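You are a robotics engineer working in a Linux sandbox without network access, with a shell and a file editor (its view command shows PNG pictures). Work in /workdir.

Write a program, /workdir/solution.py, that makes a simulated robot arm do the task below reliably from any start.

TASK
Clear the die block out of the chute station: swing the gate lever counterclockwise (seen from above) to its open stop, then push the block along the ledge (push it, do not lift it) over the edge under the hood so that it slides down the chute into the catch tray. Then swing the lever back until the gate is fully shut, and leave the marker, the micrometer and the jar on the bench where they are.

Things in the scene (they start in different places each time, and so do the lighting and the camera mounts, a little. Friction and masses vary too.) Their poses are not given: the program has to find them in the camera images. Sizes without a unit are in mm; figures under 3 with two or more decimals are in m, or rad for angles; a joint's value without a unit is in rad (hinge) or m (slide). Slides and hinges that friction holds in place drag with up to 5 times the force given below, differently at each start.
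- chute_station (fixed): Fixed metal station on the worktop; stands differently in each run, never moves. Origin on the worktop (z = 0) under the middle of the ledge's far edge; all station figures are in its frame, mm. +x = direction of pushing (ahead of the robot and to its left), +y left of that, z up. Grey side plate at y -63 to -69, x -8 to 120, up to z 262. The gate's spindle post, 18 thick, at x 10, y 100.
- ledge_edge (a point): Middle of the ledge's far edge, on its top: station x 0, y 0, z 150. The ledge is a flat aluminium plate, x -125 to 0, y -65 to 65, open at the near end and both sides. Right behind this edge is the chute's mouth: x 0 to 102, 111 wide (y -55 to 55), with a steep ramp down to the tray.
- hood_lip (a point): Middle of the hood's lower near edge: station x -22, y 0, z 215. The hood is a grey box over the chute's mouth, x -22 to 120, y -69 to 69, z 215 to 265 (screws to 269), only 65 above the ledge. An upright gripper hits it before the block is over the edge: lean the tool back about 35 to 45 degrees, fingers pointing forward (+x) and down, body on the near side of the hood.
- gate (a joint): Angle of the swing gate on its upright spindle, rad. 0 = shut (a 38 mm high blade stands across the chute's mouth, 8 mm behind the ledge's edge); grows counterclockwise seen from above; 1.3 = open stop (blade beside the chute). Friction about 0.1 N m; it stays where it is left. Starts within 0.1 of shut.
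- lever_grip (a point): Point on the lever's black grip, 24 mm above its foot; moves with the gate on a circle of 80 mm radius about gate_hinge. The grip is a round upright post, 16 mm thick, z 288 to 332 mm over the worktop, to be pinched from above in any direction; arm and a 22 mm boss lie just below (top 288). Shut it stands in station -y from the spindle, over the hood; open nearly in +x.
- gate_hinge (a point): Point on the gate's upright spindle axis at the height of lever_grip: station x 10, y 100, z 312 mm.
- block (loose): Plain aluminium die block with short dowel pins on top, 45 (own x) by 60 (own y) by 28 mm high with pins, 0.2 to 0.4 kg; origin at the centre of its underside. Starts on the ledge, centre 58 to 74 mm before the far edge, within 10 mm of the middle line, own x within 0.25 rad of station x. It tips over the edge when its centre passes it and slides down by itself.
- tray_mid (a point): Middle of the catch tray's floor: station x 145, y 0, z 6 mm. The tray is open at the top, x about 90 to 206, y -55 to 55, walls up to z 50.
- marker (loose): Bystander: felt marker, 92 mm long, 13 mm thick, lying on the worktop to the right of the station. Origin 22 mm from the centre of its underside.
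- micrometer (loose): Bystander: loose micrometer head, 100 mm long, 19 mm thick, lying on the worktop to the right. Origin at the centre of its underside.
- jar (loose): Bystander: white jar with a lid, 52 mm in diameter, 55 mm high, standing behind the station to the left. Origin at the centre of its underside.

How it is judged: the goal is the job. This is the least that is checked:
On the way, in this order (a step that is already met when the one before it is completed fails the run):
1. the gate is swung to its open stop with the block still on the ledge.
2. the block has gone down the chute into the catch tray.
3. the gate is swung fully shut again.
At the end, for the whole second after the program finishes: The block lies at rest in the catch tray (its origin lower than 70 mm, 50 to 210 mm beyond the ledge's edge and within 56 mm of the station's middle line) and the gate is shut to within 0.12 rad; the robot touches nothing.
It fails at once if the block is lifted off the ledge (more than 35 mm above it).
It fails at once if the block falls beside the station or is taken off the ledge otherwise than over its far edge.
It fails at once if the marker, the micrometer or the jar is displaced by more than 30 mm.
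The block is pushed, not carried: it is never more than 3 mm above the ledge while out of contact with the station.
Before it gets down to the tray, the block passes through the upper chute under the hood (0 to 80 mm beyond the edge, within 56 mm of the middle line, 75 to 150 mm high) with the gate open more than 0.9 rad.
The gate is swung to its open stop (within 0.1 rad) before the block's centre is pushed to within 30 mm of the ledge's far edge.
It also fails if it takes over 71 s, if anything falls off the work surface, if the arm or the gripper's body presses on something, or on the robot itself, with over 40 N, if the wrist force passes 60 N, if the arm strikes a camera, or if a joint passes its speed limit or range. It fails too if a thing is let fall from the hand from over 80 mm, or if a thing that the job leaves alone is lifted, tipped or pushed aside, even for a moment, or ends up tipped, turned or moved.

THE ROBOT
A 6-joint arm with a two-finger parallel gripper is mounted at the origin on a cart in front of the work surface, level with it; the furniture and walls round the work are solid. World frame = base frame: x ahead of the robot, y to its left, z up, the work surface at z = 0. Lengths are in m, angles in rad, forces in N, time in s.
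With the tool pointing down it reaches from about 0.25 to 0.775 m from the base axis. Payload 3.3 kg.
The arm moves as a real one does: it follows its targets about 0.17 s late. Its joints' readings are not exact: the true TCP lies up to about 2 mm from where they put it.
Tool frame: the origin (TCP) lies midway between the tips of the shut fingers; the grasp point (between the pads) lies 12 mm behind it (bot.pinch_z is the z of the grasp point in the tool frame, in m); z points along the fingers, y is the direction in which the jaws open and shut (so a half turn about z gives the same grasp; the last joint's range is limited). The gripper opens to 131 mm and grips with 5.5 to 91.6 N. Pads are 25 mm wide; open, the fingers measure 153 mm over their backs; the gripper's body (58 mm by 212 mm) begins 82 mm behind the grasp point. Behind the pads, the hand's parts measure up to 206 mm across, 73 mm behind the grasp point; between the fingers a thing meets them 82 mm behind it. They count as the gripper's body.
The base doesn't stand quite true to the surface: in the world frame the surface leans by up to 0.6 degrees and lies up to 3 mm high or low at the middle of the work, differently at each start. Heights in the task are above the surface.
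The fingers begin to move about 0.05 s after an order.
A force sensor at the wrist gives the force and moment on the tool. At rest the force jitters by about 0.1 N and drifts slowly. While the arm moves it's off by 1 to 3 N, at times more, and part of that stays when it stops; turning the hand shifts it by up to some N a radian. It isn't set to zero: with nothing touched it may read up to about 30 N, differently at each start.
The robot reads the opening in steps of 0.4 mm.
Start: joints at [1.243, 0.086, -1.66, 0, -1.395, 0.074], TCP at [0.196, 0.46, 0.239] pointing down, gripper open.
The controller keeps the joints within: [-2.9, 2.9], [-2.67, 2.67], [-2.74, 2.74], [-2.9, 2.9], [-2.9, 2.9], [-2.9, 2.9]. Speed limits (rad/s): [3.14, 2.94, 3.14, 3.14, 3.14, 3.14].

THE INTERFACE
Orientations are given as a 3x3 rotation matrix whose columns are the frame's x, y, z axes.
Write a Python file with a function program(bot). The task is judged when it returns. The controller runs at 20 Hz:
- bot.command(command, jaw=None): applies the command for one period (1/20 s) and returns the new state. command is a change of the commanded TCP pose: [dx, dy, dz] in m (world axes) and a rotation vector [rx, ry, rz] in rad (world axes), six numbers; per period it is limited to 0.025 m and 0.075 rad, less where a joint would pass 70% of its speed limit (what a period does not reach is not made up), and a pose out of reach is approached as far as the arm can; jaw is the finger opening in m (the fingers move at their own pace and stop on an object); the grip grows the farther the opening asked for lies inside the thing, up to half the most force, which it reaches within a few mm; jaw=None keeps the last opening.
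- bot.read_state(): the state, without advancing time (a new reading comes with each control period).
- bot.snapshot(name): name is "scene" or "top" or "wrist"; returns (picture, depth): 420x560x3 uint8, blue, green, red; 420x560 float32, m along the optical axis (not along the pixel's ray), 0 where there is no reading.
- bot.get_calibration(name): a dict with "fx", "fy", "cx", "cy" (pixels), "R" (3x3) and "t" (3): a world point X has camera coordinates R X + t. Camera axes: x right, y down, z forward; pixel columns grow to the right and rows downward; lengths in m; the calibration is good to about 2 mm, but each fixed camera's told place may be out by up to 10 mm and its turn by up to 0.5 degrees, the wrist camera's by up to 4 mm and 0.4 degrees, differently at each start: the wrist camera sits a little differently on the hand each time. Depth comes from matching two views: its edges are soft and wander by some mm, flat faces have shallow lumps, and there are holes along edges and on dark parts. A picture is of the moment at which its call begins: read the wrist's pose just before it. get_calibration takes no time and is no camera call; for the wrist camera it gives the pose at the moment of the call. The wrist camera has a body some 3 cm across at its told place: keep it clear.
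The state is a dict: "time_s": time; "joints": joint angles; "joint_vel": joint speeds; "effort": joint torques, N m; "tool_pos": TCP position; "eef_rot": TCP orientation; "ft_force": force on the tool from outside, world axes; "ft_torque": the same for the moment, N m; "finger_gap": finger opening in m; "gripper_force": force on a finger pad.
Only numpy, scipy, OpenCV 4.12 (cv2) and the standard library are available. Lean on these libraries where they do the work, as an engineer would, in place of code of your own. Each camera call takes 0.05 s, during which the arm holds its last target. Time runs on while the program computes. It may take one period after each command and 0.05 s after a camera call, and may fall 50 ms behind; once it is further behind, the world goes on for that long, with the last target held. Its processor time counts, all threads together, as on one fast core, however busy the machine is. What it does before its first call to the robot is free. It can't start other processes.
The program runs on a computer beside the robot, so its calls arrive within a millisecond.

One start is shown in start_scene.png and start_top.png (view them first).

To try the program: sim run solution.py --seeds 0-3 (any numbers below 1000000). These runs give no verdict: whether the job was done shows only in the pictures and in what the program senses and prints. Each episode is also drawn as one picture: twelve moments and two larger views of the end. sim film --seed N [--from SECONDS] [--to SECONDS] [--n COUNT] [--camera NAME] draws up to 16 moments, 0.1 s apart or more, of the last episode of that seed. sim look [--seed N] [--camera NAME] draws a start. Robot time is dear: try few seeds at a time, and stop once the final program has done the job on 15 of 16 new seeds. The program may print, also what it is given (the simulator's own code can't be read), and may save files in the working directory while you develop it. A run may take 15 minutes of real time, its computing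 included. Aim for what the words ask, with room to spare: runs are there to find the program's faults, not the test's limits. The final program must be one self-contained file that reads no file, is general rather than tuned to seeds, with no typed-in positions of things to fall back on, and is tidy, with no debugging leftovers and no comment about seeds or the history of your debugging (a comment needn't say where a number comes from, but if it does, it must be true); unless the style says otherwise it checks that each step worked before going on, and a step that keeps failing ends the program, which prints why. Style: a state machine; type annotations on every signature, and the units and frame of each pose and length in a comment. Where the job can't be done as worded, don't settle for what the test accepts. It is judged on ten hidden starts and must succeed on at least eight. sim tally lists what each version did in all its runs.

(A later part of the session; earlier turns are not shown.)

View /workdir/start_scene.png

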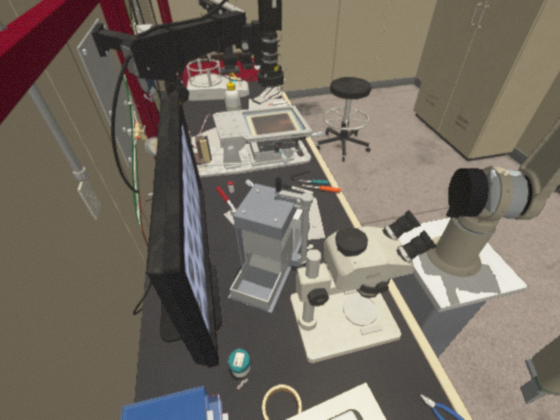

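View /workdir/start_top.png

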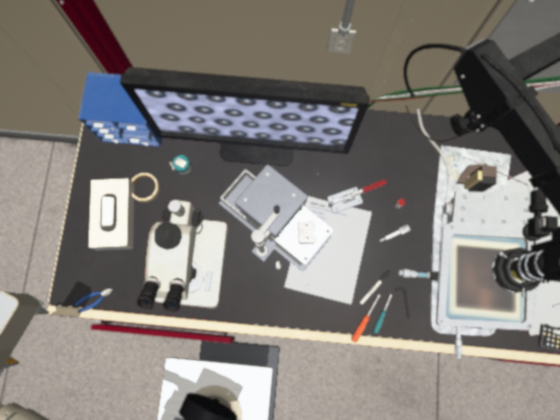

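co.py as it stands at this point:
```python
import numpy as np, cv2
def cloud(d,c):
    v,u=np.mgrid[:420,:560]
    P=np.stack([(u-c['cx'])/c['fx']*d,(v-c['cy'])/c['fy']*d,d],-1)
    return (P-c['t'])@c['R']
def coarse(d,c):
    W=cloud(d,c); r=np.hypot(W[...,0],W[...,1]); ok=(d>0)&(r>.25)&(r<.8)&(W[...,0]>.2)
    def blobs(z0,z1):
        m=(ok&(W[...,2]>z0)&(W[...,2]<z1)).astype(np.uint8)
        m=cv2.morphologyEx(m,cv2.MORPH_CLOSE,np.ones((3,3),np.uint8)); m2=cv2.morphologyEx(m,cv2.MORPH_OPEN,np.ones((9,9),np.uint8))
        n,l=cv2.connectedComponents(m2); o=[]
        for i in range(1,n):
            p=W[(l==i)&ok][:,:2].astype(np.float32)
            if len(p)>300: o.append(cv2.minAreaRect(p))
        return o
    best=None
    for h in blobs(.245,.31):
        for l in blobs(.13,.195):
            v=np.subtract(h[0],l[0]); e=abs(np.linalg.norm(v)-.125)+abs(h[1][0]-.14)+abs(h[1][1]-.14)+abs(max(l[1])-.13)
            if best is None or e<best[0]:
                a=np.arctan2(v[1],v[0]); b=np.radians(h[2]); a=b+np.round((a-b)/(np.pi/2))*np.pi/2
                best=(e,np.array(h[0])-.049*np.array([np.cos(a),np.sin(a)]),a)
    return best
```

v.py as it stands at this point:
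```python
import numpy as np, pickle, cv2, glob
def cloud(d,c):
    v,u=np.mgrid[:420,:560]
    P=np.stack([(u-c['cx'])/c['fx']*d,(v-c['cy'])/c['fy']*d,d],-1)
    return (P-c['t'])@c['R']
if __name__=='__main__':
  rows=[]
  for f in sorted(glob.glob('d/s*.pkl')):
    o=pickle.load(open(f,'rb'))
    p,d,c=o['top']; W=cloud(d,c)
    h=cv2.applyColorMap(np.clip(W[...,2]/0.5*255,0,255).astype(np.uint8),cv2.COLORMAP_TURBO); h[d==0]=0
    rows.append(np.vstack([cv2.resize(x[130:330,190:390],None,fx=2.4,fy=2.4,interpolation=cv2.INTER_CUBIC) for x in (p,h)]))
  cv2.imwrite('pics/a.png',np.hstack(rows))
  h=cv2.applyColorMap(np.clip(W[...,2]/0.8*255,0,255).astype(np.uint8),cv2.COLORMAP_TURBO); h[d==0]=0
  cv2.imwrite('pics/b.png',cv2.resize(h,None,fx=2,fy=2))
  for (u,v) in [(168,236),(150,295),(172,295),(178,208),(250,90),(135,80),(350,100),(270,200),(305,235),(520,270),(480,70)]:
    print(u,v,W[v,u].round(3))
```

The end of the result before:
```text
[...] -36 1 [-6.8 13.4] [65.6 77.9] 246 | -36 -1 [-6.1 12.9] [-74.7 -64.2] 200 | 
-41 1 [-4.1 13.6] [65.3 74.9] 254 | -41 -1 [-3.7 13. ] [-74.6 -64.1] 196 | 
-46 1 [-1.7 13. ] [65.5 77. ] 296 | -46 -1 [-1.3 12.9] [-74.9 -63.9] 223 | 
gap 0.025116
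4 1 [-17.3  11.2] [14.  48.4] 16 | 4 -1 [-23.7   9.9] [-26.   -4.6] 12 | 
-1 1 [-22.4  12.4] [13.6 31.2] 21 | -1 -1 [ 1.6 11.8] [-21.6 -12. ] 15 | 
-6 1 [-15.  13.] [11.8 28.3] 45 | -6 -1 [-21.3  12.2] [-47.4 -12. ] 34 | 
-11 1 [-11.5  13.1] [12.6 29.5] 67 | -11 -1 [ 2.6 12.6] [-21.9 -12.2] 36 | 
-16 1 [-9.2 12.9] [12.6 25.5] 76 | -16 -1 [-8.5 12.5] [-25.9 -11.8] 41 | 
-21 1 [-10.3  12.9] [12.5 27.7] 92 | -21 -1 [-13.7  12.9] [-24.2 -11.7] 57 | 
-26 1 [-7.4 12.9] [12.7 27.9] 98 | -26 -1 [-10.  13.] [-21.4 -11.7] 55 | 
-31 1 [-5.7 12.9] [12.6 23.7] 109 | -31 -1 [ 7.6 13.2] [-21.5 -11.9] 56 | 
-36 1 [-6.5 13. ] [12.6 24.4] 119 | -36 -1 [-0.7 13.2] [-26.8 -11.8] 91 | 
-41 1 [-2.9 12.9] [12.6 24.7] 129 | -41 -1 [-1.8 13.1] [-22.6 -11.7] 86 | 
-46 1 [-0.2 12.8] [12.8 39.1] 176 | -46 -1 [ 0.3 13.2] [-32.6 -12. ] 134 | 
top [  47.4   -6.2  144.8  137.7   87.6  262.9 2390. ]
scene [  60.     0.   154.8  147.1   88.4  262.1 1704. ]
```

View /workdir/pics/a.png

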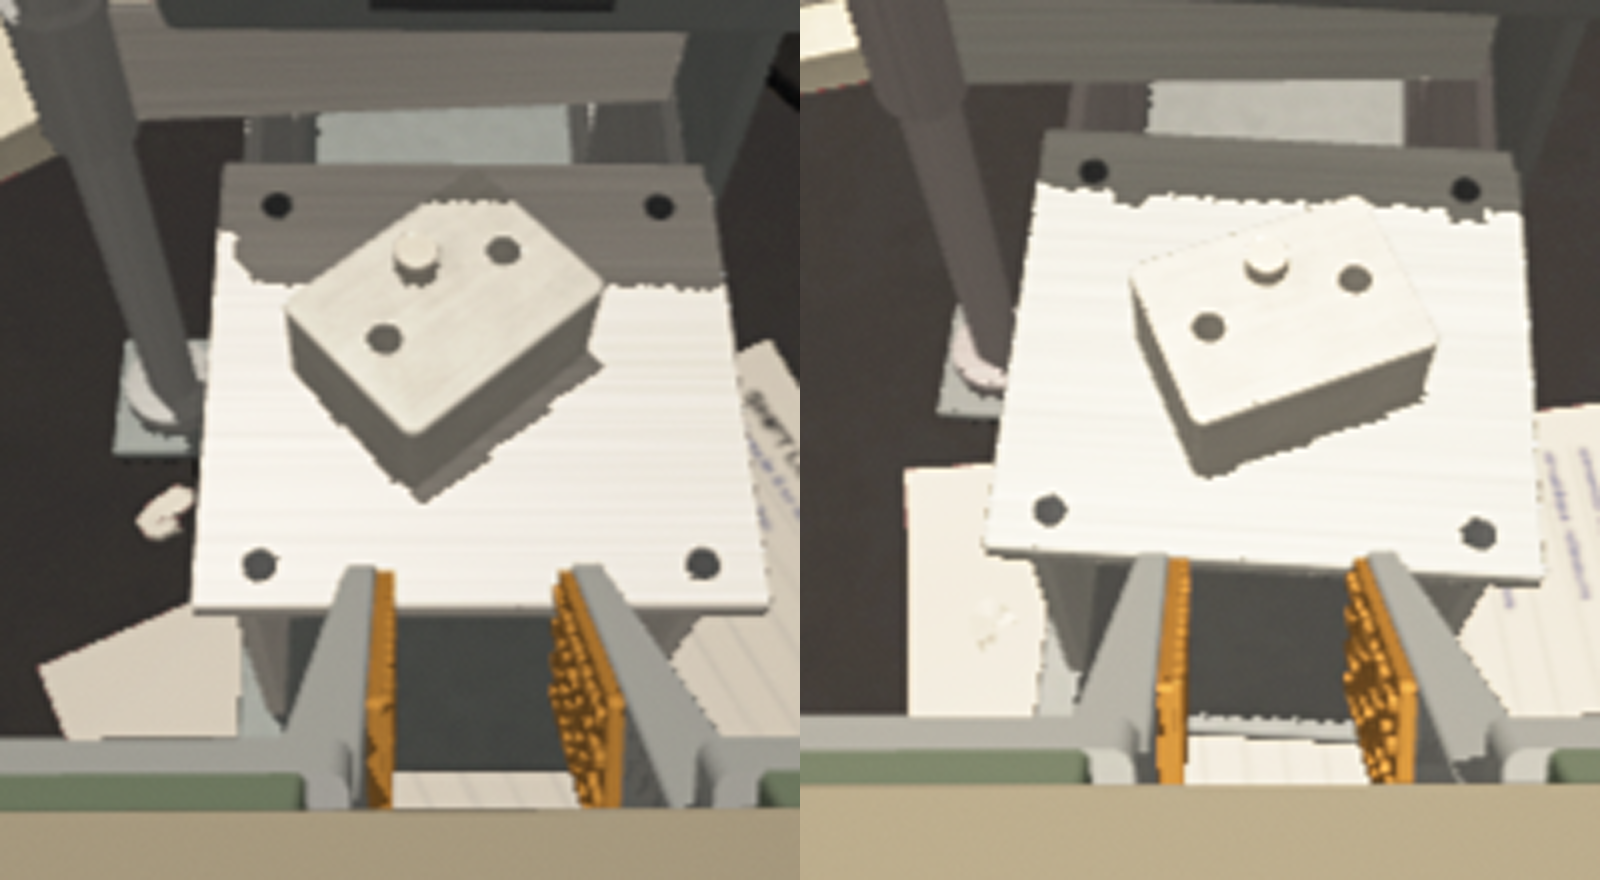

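```bash
cd /workdir; cat > v4.py <<'E'
import numpy as np, pickle, cv2, glob
from co import cloud, coarse
from scipy.optimize import least_squares
np.set_printoptions(precision=3,suppress=True,linewidth=150)
ims=[]
for f in sorted(glob.glob('d/s*.pkl')):
    o=pickle.load(open(f,'rb')); H=np.zeros((500,750))
    print(coarse(*o['top'][1:]))
    for n in ('top','scene'):
        p,d,c=o[n]; ok=cv2.erode((d>0).astype(np.uint8),np.ones((3,3)))>0; W=cloud(d,c)[ok]
        i=((0.95-W[:,0])/.002).astype(int); j=((.55-W[:,1])/.002).astype(int); m=(i>=0)&(i<500)&(j>=0)&(j<750)
        np.maximum.at(H,(i[m],j[m]),W[m,2])
    H=cv2.dilate(H,np.ones((2,2)))
    h=cv2.applyColorMap(np.clip(H/.8*255,0,255).astype(np.uint8),cv2.COLORMAP_TURBO)
    for y in np.arange(-.9,.55,.1): j=int((.55-y)/.002); h[:,j]=128; cv2.putText(h,'%.1f'%y,(j,490),0,.4,(255,255,255))
    for x in np.arange(0,.95,.1): i=int((.95-x)/.002); h[i]=128; cv2.putText(h,'%.1f'%x,(0,i),0,.4,(255,255,255))
    ims.append(h)
cv2.imwrite('pics/a.png',np.vstack([np.hstack(ims[:2]),np.hstack(ims[2:])]))
L=sum([pickle.load(open(f,'rb'))['log'] for f in glob.glob('d/w_*')],[])
q=np.array([s['joints'] for s in L]); P=np.array([s['tool_pos'] for s in L]); Z=np.array([s['eef_rot'][:,2] for s in L])
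def res(v):
    h,a,b,e,l,off,r0=v; t=q[:,1]; u=t-q[:,2]
    r=r0+a*np.sin(t)+b*np.sin(u)+e*np.cos(u); z=h+a*np.cos(t)+b*np.cos(u)-e*np.sin(u)
    return (np.c_[r*np.cos(q[:,0])-off*np.sin(q[:,0]),r*np.sin(q[:,0])+off*np.cos(q[:,0]),z]+l*Z-P).ravel()
r=least_squares(res,[.3,.4,.4,0,.3,0,0]); print(r.x,abs(r.fun).max())
E
python3 v4.py
```

View /workdir/pics/a.png

```text
(np.float64(0.024579739933086805), array([ 0.536, -0.168]), np.float64(1.0066712967824805))
(np.float64(0.036106785621104934), array([ 0.555, -0.17 ]), np.float64(0.937587033893062))
(np.float64(0.029979011966254812), array([ 0.512, -0.184]), np.float64(1.2410213500681286))
(np.float64(0.04235279040794396), array([ 0.527, -0.1  ]), np.float64(1.4331824043130685))
[ 0.279  0.397  0.517  0.009  0.357 -0.037 -0.046] 0.019620344198238382
```

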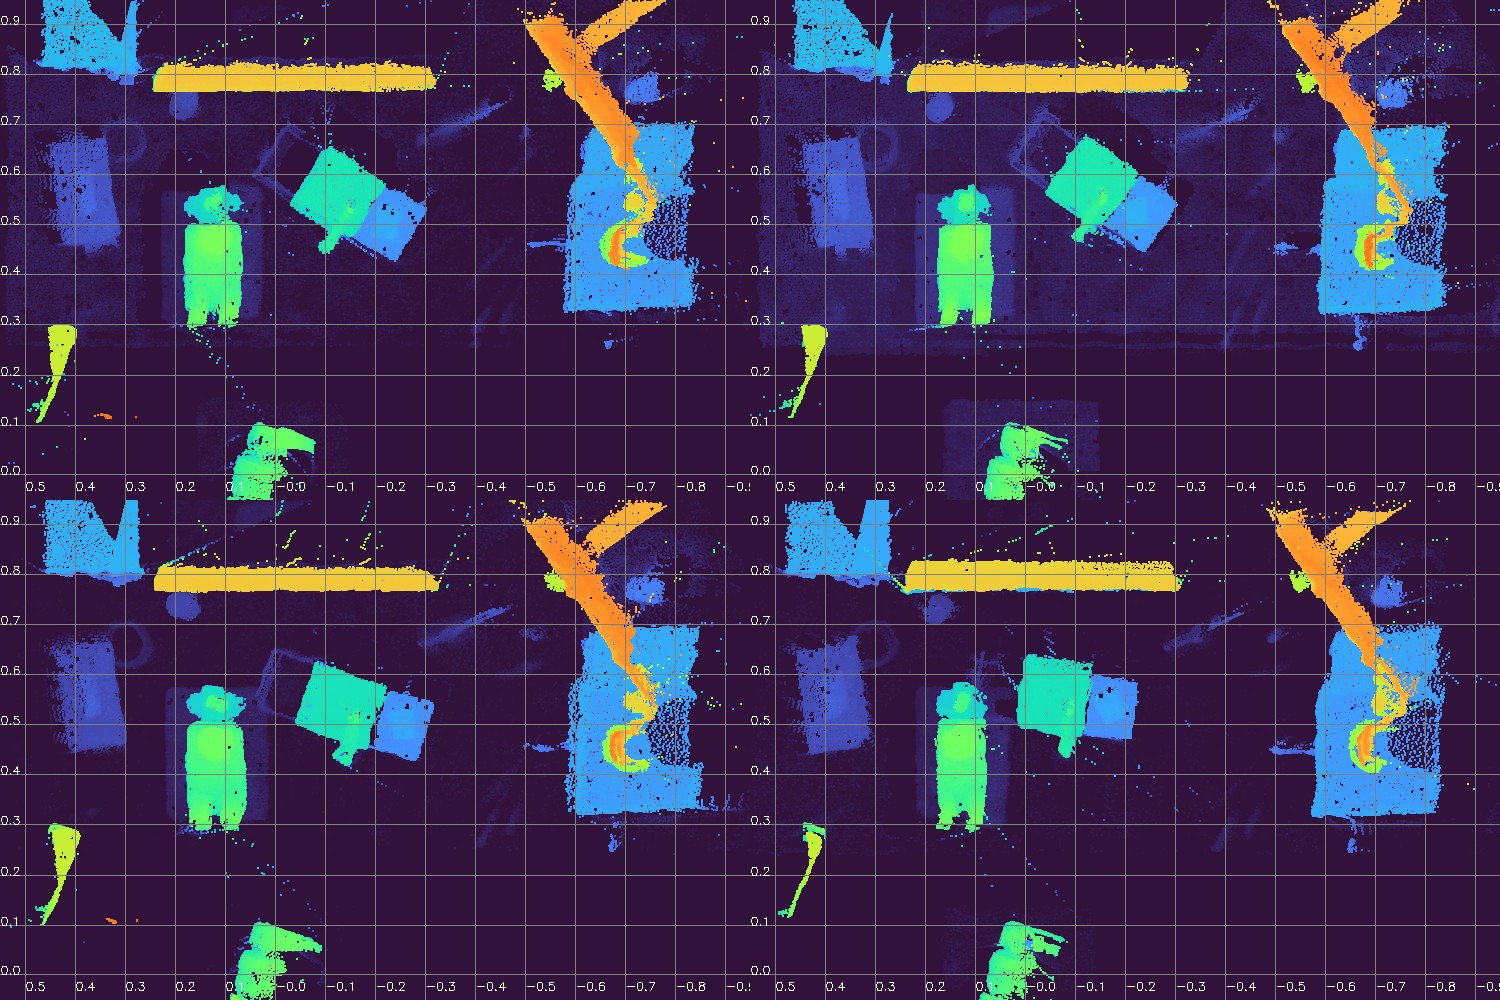

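```bash
cd /workdir; cat > solution.py <<'E'
"""Clear the die block out of the chute station: open the gate, push the block in, shut the gate.

Units are m, rad, N and s throughout. Frames:
  world    the robot's base: x ahead, y left, z up.
  station  origin on the worktop under the middle of the ledge's far edge, x along the push, z up.
  tool     origin at the TCP, z along the fingers, y across the jaws; the wrist camera is on its +x side.
"""
from __future__ import annotations

from dataclasses import dataclass
from enum import Enum, auto
from typing import Any, Callable

import cv2
import numpy as np
from scipy.spatial.transform import Rotation

Array = np.ndarray

# The station and the block (m, station frame; gate angles in rad).
HOOD_TOP = 0.265
HOOD_MID_X = 0.049
HOOD_SIDE = 0.140
LEDGE_TOP = 0.150
LEDGE_NEAR_X = -0.125
LEDGE_HALF_WIDTH = 0.065
HINGE = np.array([0.010, 0.100])
LEVER_RADIUS = 0.080
GRIP_TOP = 0.332
BLOCK_HEIGHT = 0.028
GATE_SHUT = 0.0
GATE_OPEN = 1.3

# Motion in free air.
PERIOD = 0.05            # s
TRAVEL_Z = 0.46          # m, world: TCP height for crossing the bench
TRAVEL_SPEED = 0.22      # m/s, mean over a move
NEAR_SPEED = 0.07        # m/s, mean over a move close to the station
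TURN_SPEED = 0.75        # rad/s, mean over a move
BUMP_FORCE = 18.0        # N, change of wrist force that stops a move
ARRIVAL_ERROR = 0.008    # m, farthest the TCP may end from its goal

# Viewpoints (TCP, m, station frame).
SURVEY_POINT = np.array([-0.070, 0.0, 0.420])      # tool upright: sees hood, lever and ledge
LEDGE_VIEW_POINT = np.array([-0.130, 0.0, 0.235])  # tool leaning: sees the ledge under the hood

# Working the lever.
HOVER_Z = 0.375          # m, station: TCP height clear of the grip
PINCH_Z = 0.304          # m, station: TCP height with the pads on the grip
JAW_CLEAR = 0.050        # m, opening that passes freely round the grip
JAW_PINCH = 0.015        # m, opening asked for to hold the grip lightly
PINCH_LEAD = 0.05        # rad of gate angle: the jaws close this far ahead, so never against a stop
SWING_RATE = 0.55        # rad/s
CREEP_RATE = 0.10        # rad/s, near the stop
CREEP_ZONE = 0.12        # rad, either side of where the stop is expected
STOP_FORCE = 6.0         # N, above the gate's running friction
SWING_FORCE = 30.0       # N, wrist force that ends a swing
GATE_TOLERANCE = 0.06    # rad, on the angle seen by the camera

# Pushing the block.
PUSH_LEAN = np.radians(41.0)
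PUSH_HEIGHT = 0.015      # m, TCP above the ledge
PUSH_RUN_UP = 0.022      # m, TCP behind the block's rearmost corner at the start
PUSH_END_X = -0.012      # m, station: TCP at the end, with the hand still clear of the hood
PUSH_SPEED = 0.035       # m/s, mean
JAW_PUSH = 0.026         # m, the fingertips straddle the block's centre so that it cannot veer off

MAX_TRIES = 3
TIME_LIMIT = 66.0        # s, after which no step is begun


class StepFailed(Exception):
    """A step did not work; the message says why."""


def tool_rotation(yaw: float, lean: float = 0.0) -> Rotation:
    """Tool pointing down with its x axis at world `yaw`, the fingers swung towards that side by `lean` (rad)."""
    return Rotation.from_euler("ZYX", [yaw, -lean, np.pi])


def ease(duration: float) -> Array:
    """Progress from 0 to 1, one value per period over `duration` (s), starting and ending at rest."""
    steps = max(int(np.ceil(duration / PERIOD)), 6)
    return (1 - np.cos(np.pi * np.arange(1, steps + 1) / steps)) / 2


@dataclass(frozen=True)
class Station:
    """Pose of the station frame in the world."""

    origin: Array  # m, world
    yaw: float     # rad, about world z

    def to_world(self, points: Array) -> Array:
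        """Points (m) from the station frame to the world."""
        return Rotation.from_euler("z", self.yaw).apply(points) + self.origin

    def from_world(self, points: Array) -> Array:
        """Points (m) from the world to the station frame."""
        return Rotation.from_euler("z", -self.yaw).apply(points - self.origin)

    def lever_pose(self, gate: float, height: float, radius: float = LEVER_RADIUS) -> tuple[Array, Rotation]:
        """Tool pose (m, world) at station `height` on the grip at angle `gate`, jaws closing along its path."""
        x, y = HINGE + radius * np.array([np.sin(gate), -np.cos(gate)])
        return self.to_world(np.array([x, y, height])), tool_rotation(self.yaw + gate - np.pi / 2)


# ---------------------------------------------------------------- perception

@dataclass(frozen=True)
class Patch:
    """The bounding rectangle of a level face, in the frame of the points it came from."""

    centre: Array  # m, x and y
    sides: Array   # m
    angle: float   # rad, direction of one side
    points: Array  # m, N x 3


@dataclass(frozen=True)
class Block:
    """The block as it lies on the ledge (m, station frame)."""

    centre: Array   # x and y
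    rear_x: float   # its rearmost corner
    ledge_z: float  # the ledge's top, as seen in the same picture


def take_cloud(bot: Any, camera: str) -> Array:
    """One depth picture as N x 3 points (m, world)."""
    calibration = bot.get_calibration(camera)
    _, depth = bot.snapshot(camera)
    rows, columns = np.nonzero(depth)
    z = depth[rows, columns]
    x = (columns - calibration["cx"]) / calibration["fx"] * z
    y = (rows - calibration["cy"]) / calibration["fy"] * z
    return (np.column_stack([x, y, z]) - calibration["t"]) @ np.asarray(calibration["R"])


def crop(points: Array, low: tuple[float, float, float], high: tuple[float, float, float]) -> Array:
    """The points inside the box with corners `low` and `high` (m, the points' own frame)."""
    return points[np.all((points > low) & (points < high), axis=1)]


def find_patches(points: Array, narrowest: float) -> list[Patch]:
    """Connected faces among `points` seen from above, largest first, less parts under `narrowest` (m) wide."""
    if len(points) == 0:
        return []
    cell = 0.002  # m
    cells = ((points[:, :2] - points[:, :2].min(axis=0)) / cell).astype(int) + 8
    mask = np.zeros(cells.max(axis=0) + 9, np.uint8)
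    mask[cells[:, 0], cells[:, 1]] = 1
    mask = cv2.morphologyEx(mask, cv2.MORPH_CLOSE, np.ones((3, 3), np.uint8))
    for contour in cv2.findContours(mask, cv2.RETR_EXTERNAL, cv2.CHAIN_APPROX_SIMPLE)[0]:
        cv2.drawContours(mask, [contour], 0, 1, cv2.FILLED)
    size = int(narrowest / cell) | 1
    mask = cv2.morphologyEx(mask, cv2.MORPH_OPEN, cv2.getStructuringElement(cv2.MORPH_ELLIPSE, (size, size)))
    count, labels = cv2.connectedComponents(mask)
    owner = labels[cells[:, 0], cells[:, 1]]
    patches = []
    for label in range(1, count):
        members = points[owner == label]
        if len(members) >= 20:
            centre, sides, degrees = cv2.minAreaRect(members[:, :2].astype(np.float32))
            patches.append(Patch(np.array(centre), np.array(sides), np.radians(degrees), members))
    return sorted(patches, key=lambda patch: -len(patch.points))


def find_station(cloud: Array) -> Station:
    """Find the hood's square top with the ledge beside it in `cloud` (m, world)."""
    cloud = cloud[np.hypot(cloud[:, 0], cloud[:, 1]) < 0.85]
    hoods = find_patches(cloud[np.abs(cloud[:, 2] - HOOD_TOP) < 0.025], 0.05)
    ledges = find_patches(cloud[np.abs(cloud[:, 2] - LEDGE_TOP - 0.010) < 0.030], 0.05)
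    best, least_misfit = None, 0.07  # m, summed over the sizes compared
    for hood in hoods:
        for ledge in ledges:
            offset = hood.centre - ledge.centre
            quarter_turns = np.round((np.arctan2(offset[1], offset[0]) - hood.angle) / (np.pi / 2))
            yaw = hood.angle + quarter_turns * np.pi / 2
            origin = hood.centre - HOOD_MID_X * np.array([np.cos(yaw), np.sin(yaw)])
            station = Station(np.append(origin, np.median(hood.points[:, 2]) - HOOD_TOP), yaw)
            seen = station.from_world(ledge.points)
            misfit = (np.abs(hood.sides - HOOD_SIDE).sum() + abs(seen[:, 0].min() - LEDGE_NEAR_X)
                      + abs(seen[:, 1].min() + LEDGE_HALF_WIDTH) + abs(seen[:, 1].max() - LEDGE_HALF_WIDTH))
            if misfit < least_misfit:
                best, least_misfit = station, misfit
    if best is None:
        raise StepFailed("no hood with a ledge beside it in the picture")
    return best


def find_gate_angle(cloud: Array) -> float:
    """The gate's angle (rad) from the top of the lever's grip in `cloud` (m, station frame)."""
    top = cloud[np.abs(cloud[:, 2] - GRIP_TOP) < 0.008]
    top = top[np.abs(np.linalg.norm(top[:, :2] - HINGE, axis=1) - LEVER_RADIUS) < 0.018]
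    angles = np.arctan2(top[:, 0] - HINGE[0], HINGE[1] - top[:, 1])
    angles = angles[(angles > GATE_SHUT - 0.3) & (angles < GATE_OPEN + 0.3)]
    if len(angles) < 20:
        raise StepFailed("the lever's grip is not in the picture")
    return float(np.mean(np.percentile(angles, [10, 90])))


def find_block(cloud: Array) -> Block | None:
    """The block on the ledge in `cloud` (m, station frame), or None if the ledge is bare."""
    low_x, half_width = LEDGE_NEAR_X - 0.005, LEDGE_HALF_WIDTH - 0.008
    ledge = crop(cloud, (low_x, -half_width, LEDGE_TOP - 0.010), (0.0, half_width, LEDGE_TOP + 0.010))
    if len(ledge) < 500:
        raise StepFailed("the ledge is not in the picture")
    ledge_z = float(np.median(ledge[:, 2]))
    top_z = ledge_z + BLOCK_HEIGHT
    tops = find_patches(crop(cloud, (low_x, -half_width, top_z - 0.008), (0.03, half_width, top_z + 0.008)), 0.014)
    if not tops:
        return None
    return Block(tops[0].centre, float(tops[0].points[:, 0].min()), ledge_z)


def tray_holds_block(cloud: Array) -> bool:
    """Whether something broad stands above the tray's floor, between its walls, in `cloud` (m, station frame)."""
    return bool(find_patches(crop(cloud, (0.095, -0.048, 0.022), (0.198, 0.048, 0.080)), 0.018))


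# -------------------------------------------------------------------- motion

class Arm:
    """Smooth, force-guarded tool moves. All poses are of the TCP (m, world)."""

    def __init__(self, bot: Any) -> None:
        self.bot = bot
        self.state = bot.read_state()
        self.position = np.array(self.state["tool_pos"])             # commanded
        self.rotation = Rotation.from_matrix(self.state["eef_rot"])  # commanded

    @property
    def force(self) -> Array:
        """The wrist sensor's reading (N, world axes), offset included."""
        return np.array(self.state["ft_force"])

    def step(self, position: Array, rotation: Rotation, jaw: float | None = None) -> None:
        """Command a nearby pose, and the opening `jaw` (m), for one period."""
        turn = (rotation * self.rotation.inv()).as_rotvec()
        self.state = self.bot.command(np.concatenate([position - self.position, turn]), jaw)
        self.position, self.rotation = position, rotation

    def hold(self, duration: float, jaw: float | None = None) -> None:
        """Keep the commanded pose for `duration` (s)."""
        for _ in range(round(duration / PERIOD)):
            self.step(self.position, self.rotation, jaw)

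    def set_jaw(self, jaw: float) -> None:
        """Ask for the opening `jaw` (m) and wait until the fingers stand still."""
        for _ in range(15):
            gap = self.state["finger_gap"]
            self.hold(0.15, jaw)
            if abs(self.state["finger_gap"] - gap) < 0.0005:
                return

    def follow(self, path: Callable[[float], Array], length: float, rotation: Rotation, speed: float,
               jaw: float | None) -> None:
        """Run along `path` (0..1 to m, world) of about `length` (m) at `speed` (m/s), turning to `rotation`."""
        start, rest_force = self.rotation, self.force
        turn = (rotation * start.inv()).as_rotvec()
        for progress in ease(max(length / speed, np.linalg.norm(turn) / TURN_SPEED)):
            self.step(path(progress), Rotation.from_rotvec(progress * turn) * start, jaw)
            bump = np.linalg.norm(self.force - rest_force)
            if bump > BUMP_FORCE:
                self.back_off(path(max(progress - 0.01 / max(length, 0.01), 0.0)))
                raise StepFailed(f"the hand met {bump:.0f} N of resistance")

    def back_off(self, towards: Array) -> None:
        """Drop the command's lead over the arm, then retreat 5 mm in the direction of `towards` (m, world)."""
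        way = towards - self.position
        start = self.position
        goal = self.state["tool_pos"] + 0.005 * way / max(np.linalg.norm(way), 1e-6)
        steps = int(np.linalg.norm(goal - start) / 0.02) + 1
        for position in np.linspace(start, goal, steps + 1)[1:]:
            self.step(position, self.rotation)
        self.hold(0.3)

    def move(self, position: Array, rotation: Rotation, speed: float = TRAVEL_SPEED,
             jaw: float | None = None) -> None:
        """Move in a straight line at a mean `speed` (m/s)."""
        start = self.position
        self.follow(lambda progress: start + progress * (position - start),
                    float(np.linalg.norm(position - start)), rotation, speed, jaw)

    def move_round_base(self, position: Array, rotation: Rotation) -> None:
        """Move on an arc about the base axis."""
        start, goal = (np.array([np.hypot(p[0], p[1]), np.arctan2(p[1], p[0]), p[2]])
                       for p in (self.position, position))

        def arc(progress: float) -> Array:
            radius, azimuth, z = start + progress * (goal - start)
            return np.array([radius * np.cos(azimuth), radius * np.sin(azimuth), z])

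        length = np.linalg.norm((goal - start) * [1.0, max(start[0], goal[0]), 1.0])
        self.follow(arc, float(length), rotation, TRAVEL_SPEED, None)

    def settle(self) -> None:
        """Wait for the arm to catch up, check that it has arrived and take out what error is left."""
        self.hold(0.4)
        error = self.position - self.state["tool_pos"]
        if np.linalg.norm(error) > ARRIVAL_ERROR:
            self.position = np.array(self.state["tool_pos"])
            self.rotation = Rotation.from_matrix(self.state["eef_rot"])
            raise StepFailed(f"the arm stopped {1000 * np.linalg.norm(error):.0f} mm short of its goal")
        self.state = self.bot.command(np.concatenate([error, np.zeros(3)]))
        self.hold(0.15)


# ------------------------------------------------------------- state machine

class State(Enum):
    LOCATE = auto()
    SURVEY = auto()
    OPEN_GATE = auto()
    PUSH_BLOCK = auto()
    CHECK_TRAY = auto()
    SHUT_GATE = auto()
    DONE = auto()


class Job:
    """One handler per state. Each checks its own result and returns the next state or raises StepFailed."""

    station: Station  # set by LOCATE, refined by SURVEY
    gate: float       # rad, as last seen

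    def __init__(self, bot: Any) -> None:
        self.bot = bot
        self.arm = Arm(bot)
        self.handlers: dict[State, Callable[[], State]] = {
            State.LOCATE: self.locate,
            State.SURVEY: self.survey,
            State.OPEN_GATE: self.open_gate,
            State.PUSH_BLOCK: self.push_block,
            State.CHECK_TRAY: self.check_tray,
            State.SHUT_GATE: self.shut_gate,
        }

    def run(self) -> None:
        """Step through the states, giving each a few tries."""
        state, failures = State.LOCATE, 0
        while state is not State.DONE:
            if self.arm.state["time_s"] > TIME_LIMIT:
                print(f"Giving up: no time left for {state.name}.")
                return
            try:
                state, failures = self.handlers[state](), 0
            except StepFailed as reason:
                failures += 1
                print(f"{state.name} failed (try {failures} of {MAX_TRIES}): {reason}.")
                if failures == MAX_TRIES:
                    print(f"Giving up: {state.name} keeps failing.")
                    return
        print("Done: the block is in the tray and the gate is shut.")

    def locate(self) -> State:
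        """Find the station roughly with the top camera."""
        self.station = find_station(take_cloud(self.bot, "top"))
        return State.SURVEY

    def survey(self) -> State:
        """Cross the bench, then measure the station and the gate closely with the wrist camera."""
        arm = self.arm
        above = self.station.to_world(SURVEY_POINT)
        arm.move(np.append(arm.position[:2], TRAVEL_Z), arm.rotation)
        arm.move_round_base(np.append(above[:2], TRAVEL_Z), tool_rotation(self.station.yaw))
        arm.move(above, arm.rotation)
        arm.settle()
        cloud = take_cloud(self.bot, "wrist")
        self.station = find_station(cloud)
        cloud = self.station.from_world(cloud)
        self.gate = find_gate_angle(cloud)
        if find_block(cloud) is None:
            raise StepFailed("there is no block on the ledge")
        return State.OPEN_GATE

    def open_gate(self) -> State:
        """Swing the gate to its open stop."""
        self.work_lever(GATE_OPEN)
        return State.PUSH_BLOCK

    def push_block(self) -> State:
        """Push the block over the edge with the leaning hand, and see that the ledge is bare."""
        arm, station = self.arm, self.station
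        block = self.view_ledge()
        if block is not None:
            # TCP path, m, station frame: from behind the block to the middle of the edge.
            start = np.array([block.rear_x - PUSH_RUN_UP, block.centre[1], block.ledge_z + PUSH_HEIGHT])
            end = np.array([PUSH_END_X, 0.0, start[2]])
            arm.move(station.to_world(start), arm.rotation, NEAR_SPEED)
            arm.settle()
            arm.move(station.to_world(end), arm.rotation, PUSH_SPEED)
            arm.hold(0.5)
            if self.view_ledge() is not None:
                raise StepFailed("the block is still on the ledge")
        return State.CHECK_TRAY

    def check_tray(self) -> State:
        """Look into the tray from above the open lever."""
        self.go_to_survey_point()
        self.arm.move(*self.station.lever_pose(self.gate, HOVER_Z), jaw=JAW_CLEAR)
        if not tray_holds_block(self.look()):
            raise StepFailed("the block has left the ledge but is not to be seen in the tray")
        return State.SHUT_GATE

    def shut_gate(self) -> State:
        """Swing the gate back to its shut stop; this leaves the hand in free air."""
        self.work_lever(GATE_SHUT)
        return State.DONE

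    def look(self) -> Array:
        """What the wrist camera sees once the arm is at rest (m, station frame)."""
        self.arm.settle()
        return self.station.from_world(take_cloud(self.bot, "wrist"))

    def go_to_survey_point(self) -> None:
        """Move to the upright viewpoint, from above the lever or from the ledge's viewpoint."""
        self.arm.move(self.station.to_world(SURVEY_POINT), tool_rotation(self.station.yaw))

    def view_ledge(self) -> Block | None:
        """Go to the leaning viewpoint, backing out from under the hood first if need be, and find the block."""
        arm, station = self.arm, self.station
        x, y, z = station.from_world(arm.position)
        if z < LEDGE_VIEW_POINT[2] - 0.01:
            arm.move(station.to_world(np.array([x - 0.025, y, z + 0.010])), arm.rotation, NEAR_SPEED)
        arm.move(station.to_world(LEDGE_VIEW_POINT), tool_rotation(station.yaw, PUSH_LEAN), jaw=JAW_PUSH)
        return find_block(self.look())

    def work_lever(self, stop: float) -> None:
        """Pinch the grip, swing it to the `stop` (rad of gate angle), let go and check the angle by eye."""
        arm, station = self.arm, self.station
        direction = 1.0 if stop == GATE_OPEN else -1.0
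        start = self.gate + direction * PINCH_LEAD
        arm.move(*station.lever_pose(start, HOVER_Z), jaw=JAW_CLEAR)
        arm.set_jaw(JAW_CLEAR)
        try:
            arm.move(*station.lever_pose(start, PINCH_Z), NEAR_SPEED)
            arm.settle()
            rest_force = arm.force
            self.pinch_grip()
            self.swing(start, stop, direction, rest_force)
        finally:
            arm.set_jaw(JAW_CLEAR)
            arm.move(np.append(arm.position[:2], station.origin[2] + HOVER_Z), arm.rotation, 2 * NEAR_SPEED)
            self.go_to_survey_point()
            self.gate = find_gate_angle(self.look())
        print(f"The gate is seen at {self.gate:.3f} rad.")
        if abs(self.gate - stop) > GATE_TOLERANCE:
            raise StepFailed(f"the gate is not at its stop at {stop:.1f} rad")

    def pinch_grip(self) -> None:
        """Close the jaws gently and check that the grip is between them."""
        arm = self.arm
        for jaw in np.linspace(0.034, JAW_PINCH, 12):
            arm.hold(PERIOD, jaw)
        arm.set_jaw(JAW_PINCH)
        if arm.state["gripper_force"] < 2.0:
            raise StepFailed("the jaws closed on nothing")

    def swing(self, angle: float, stop: float, direction: float, rest_force: Array) -> None:
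        """Carry the grip from `angle` until the `stop` (rad) is felt; `rest_force` (N, world) is the free reading."""
        arm, station = self.arm, self.station
        radius, rate = LEVER_RADIUS, 0.0  # m, rad/s
        drags = [0.0]                     # N, against the motion, away from the stop
        while (to_go := direction * (stop - angle)) > -CREEP_ZONE:
            rate = min(rate + 0.06, SWING_RATE, CREEP_RATE + 2.5 * max(to_go - CREEP_ZONE, 0.0))
            angle += direction * rate * PERIOD
            arm.step(*station.lever_pose(angle, PINCH_Z, radius))
            force = arm.force - rest_force
            if np.linalg.norm(force) > SWING_FORCE:
                raise StepFailed("the lever is jammed")
            heading = station.yaw + angle  # rad, world: the way the grip moves as the gate opens
            drag = -direction * (force @ [np.cos(heading), np.sin(heading), 0.0])
            outward = force @ [np.sin(heading), -np.cos(heading), 0.0]
            # Give way along the lever, so that an error in the hinge's place does not load the spindle.
            radius += np.clip(0.00004 * (outward - np.clip(outward, -2.0, 2.0)), -0.0004, 0.0004)
            if to_go > CREEP_ZONE:
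                drags.append(drag)
            elif drag > np.median(drags[-10:]) + STOP_FORCE + (0.0 if len(drags) > 10 else STOP_FORCE):
                return
        raise StepFailed("the gate's stop was not felt")


def program(bot: Any) -> None:
    """Entry point."""
    Job(bot).run()
E
cat > wrap.py <<'E'

import pickle as _pk, os as _os
_prog=program
class _P:
    def __init__(s,b): s.b=b; s.log=[]; s.snaps=[]; s.job=None
    def __getattr__(s,n): return getattr(s.b,n)
    def command(s,c,jaw=None):
        r=s.b.command(c,jaw); s.log.append(r); return r
    def snapshot(s,n):
        st=s.b.read_state(); c=s.b.get_calibration(n); p,d=s.b.snapshot(n); s.snaps.append((n,p,d,c,st)); return p,d
def program(bot):
    p=_P(bot); j=Job(p)
    try: j.run()
    finally:
        st=getattr(j,'station',None); print(st)
        _pk.dump(dict(log=p.log,snaps=p.snaps,st=st and (st.origin,st.yaw)),open('d/r_%.4f.pkl'%(st.yaw if st else -_os.getpid()),'wb'))
E
cat > off.py <<'E'
import pickle,glob,time,numpy as np,solution as S
np.set_printoptions(precision=4,suppress=True)
class B:
    def __init__(s,d,c): s.d=d;s.c=c
    def get_calibration(s,n): return s.c
    def snapshot(s,n): return None,s.d
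def cl(d,c): return S.take_cloud(B(d,c),'')
if __name__=='__main__':
  for f in sorted(glob.glob('d/s*')+glob.glob('d/w*')):
    o=pickle.load(open(f,'rb')); t=time.time(); print(f,S.find_station(cl(*o['top'][1:])),time.time()-t)
    if 'views' in o:
        for i in (0,4):
            C=cl(*o['views'][i][1:3]); st=S.find_station(C); L=st.from_world(C); print('  ',st,S.find_gate_angle(L),S.find_block(L))
        print('  ',S.find_block(st.from_world(cl(*o['views'][3][1:3]))),S.tray_holds_block(st.from_world(cl(*o['views'][5][1:3]))))
E
python3 off.py
```

```text
d/s0_869.pkl Station(origin=array([ 0.542 , -0.1727,  0.0043]), yaw=np.float64(1.0188388137498616)) 0.035238027572631836
d/s1_867.pkl Station(origin=array([ 0.5639, -0.1773,  0.0105]), yaw=np.float64(0.940817714611437)) 0.02819681167602539
d/s2_868.pkl Station(origin=array([ 0.5164, -0.1856, -0.0018]), yaw=np.float64(1.1939957841717275)) 0.025893449783325195
d/s3_866.pkl Station(origin=array([ 0.541 , -0.1019, -0.0025]), yaw=np.float64(1.4282554231383675)) 0.0243988037109375
d/w_0.936.pkl Station(origin=array([ 0.5625, -0.175 ,  0.0103]), yaw=np.float64(0.9032766640422168)) 0.02655482292175293
   Station(origin=array([ 0.5558, -0.181 ,  0.0035]), yaw=np.float64(0.9293120597539677)) 0.0728915078412039 Block(centre=array([-0.0597,  0.0066]), rear_x=-0.09127269240290495, ledge_z=0.1495927775995296)
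   Station(origin=array([ 0.5598, -0.1817,  0.0035]), yaw=np.float64(0.95372705510046)) 0.05053336709691598 Block(centre=array([-0.0603,  0.0112]), rear_x=-0.09455218531615851, ledge_z=0.14960849279237876)
   Block(centre=array([-0.0587,  0.0096]), rear_x=-0.09592084089159712, ledge_z=0.14769332044752354) False
d/w_1.283.pkl Station(origin=array([ 0.5157, -0.1849, -0.0019]), yaw=np.float64(1.2024250884959917)) 0.02070021629333496
   Station(origin=array([ 0.5216, -0.1787, -0.0004]), yaw=np.float64(1.2278313789792388)) 0.05112733249120806 Block(centre=array([-0.0732, -0.005 ]), rear_x=-0.1031086752841657, ledge_z=0.14974641356262625)
   Station(origin=array([ 0.5216, -0.1786, -0.0006]), yaw=np.float64(1.2075054677494814)) 0.04032170200717542 Block(centre=array([-0.073 , -0.0069]), rear_x=-0.10264570532728348, ledge_z=0.1498252411595955)
   Block(centre=array([-0.0732, -0.0077]), rear_x=-0.10578345038612869, ledge_z=0.14878704077075633) False
```

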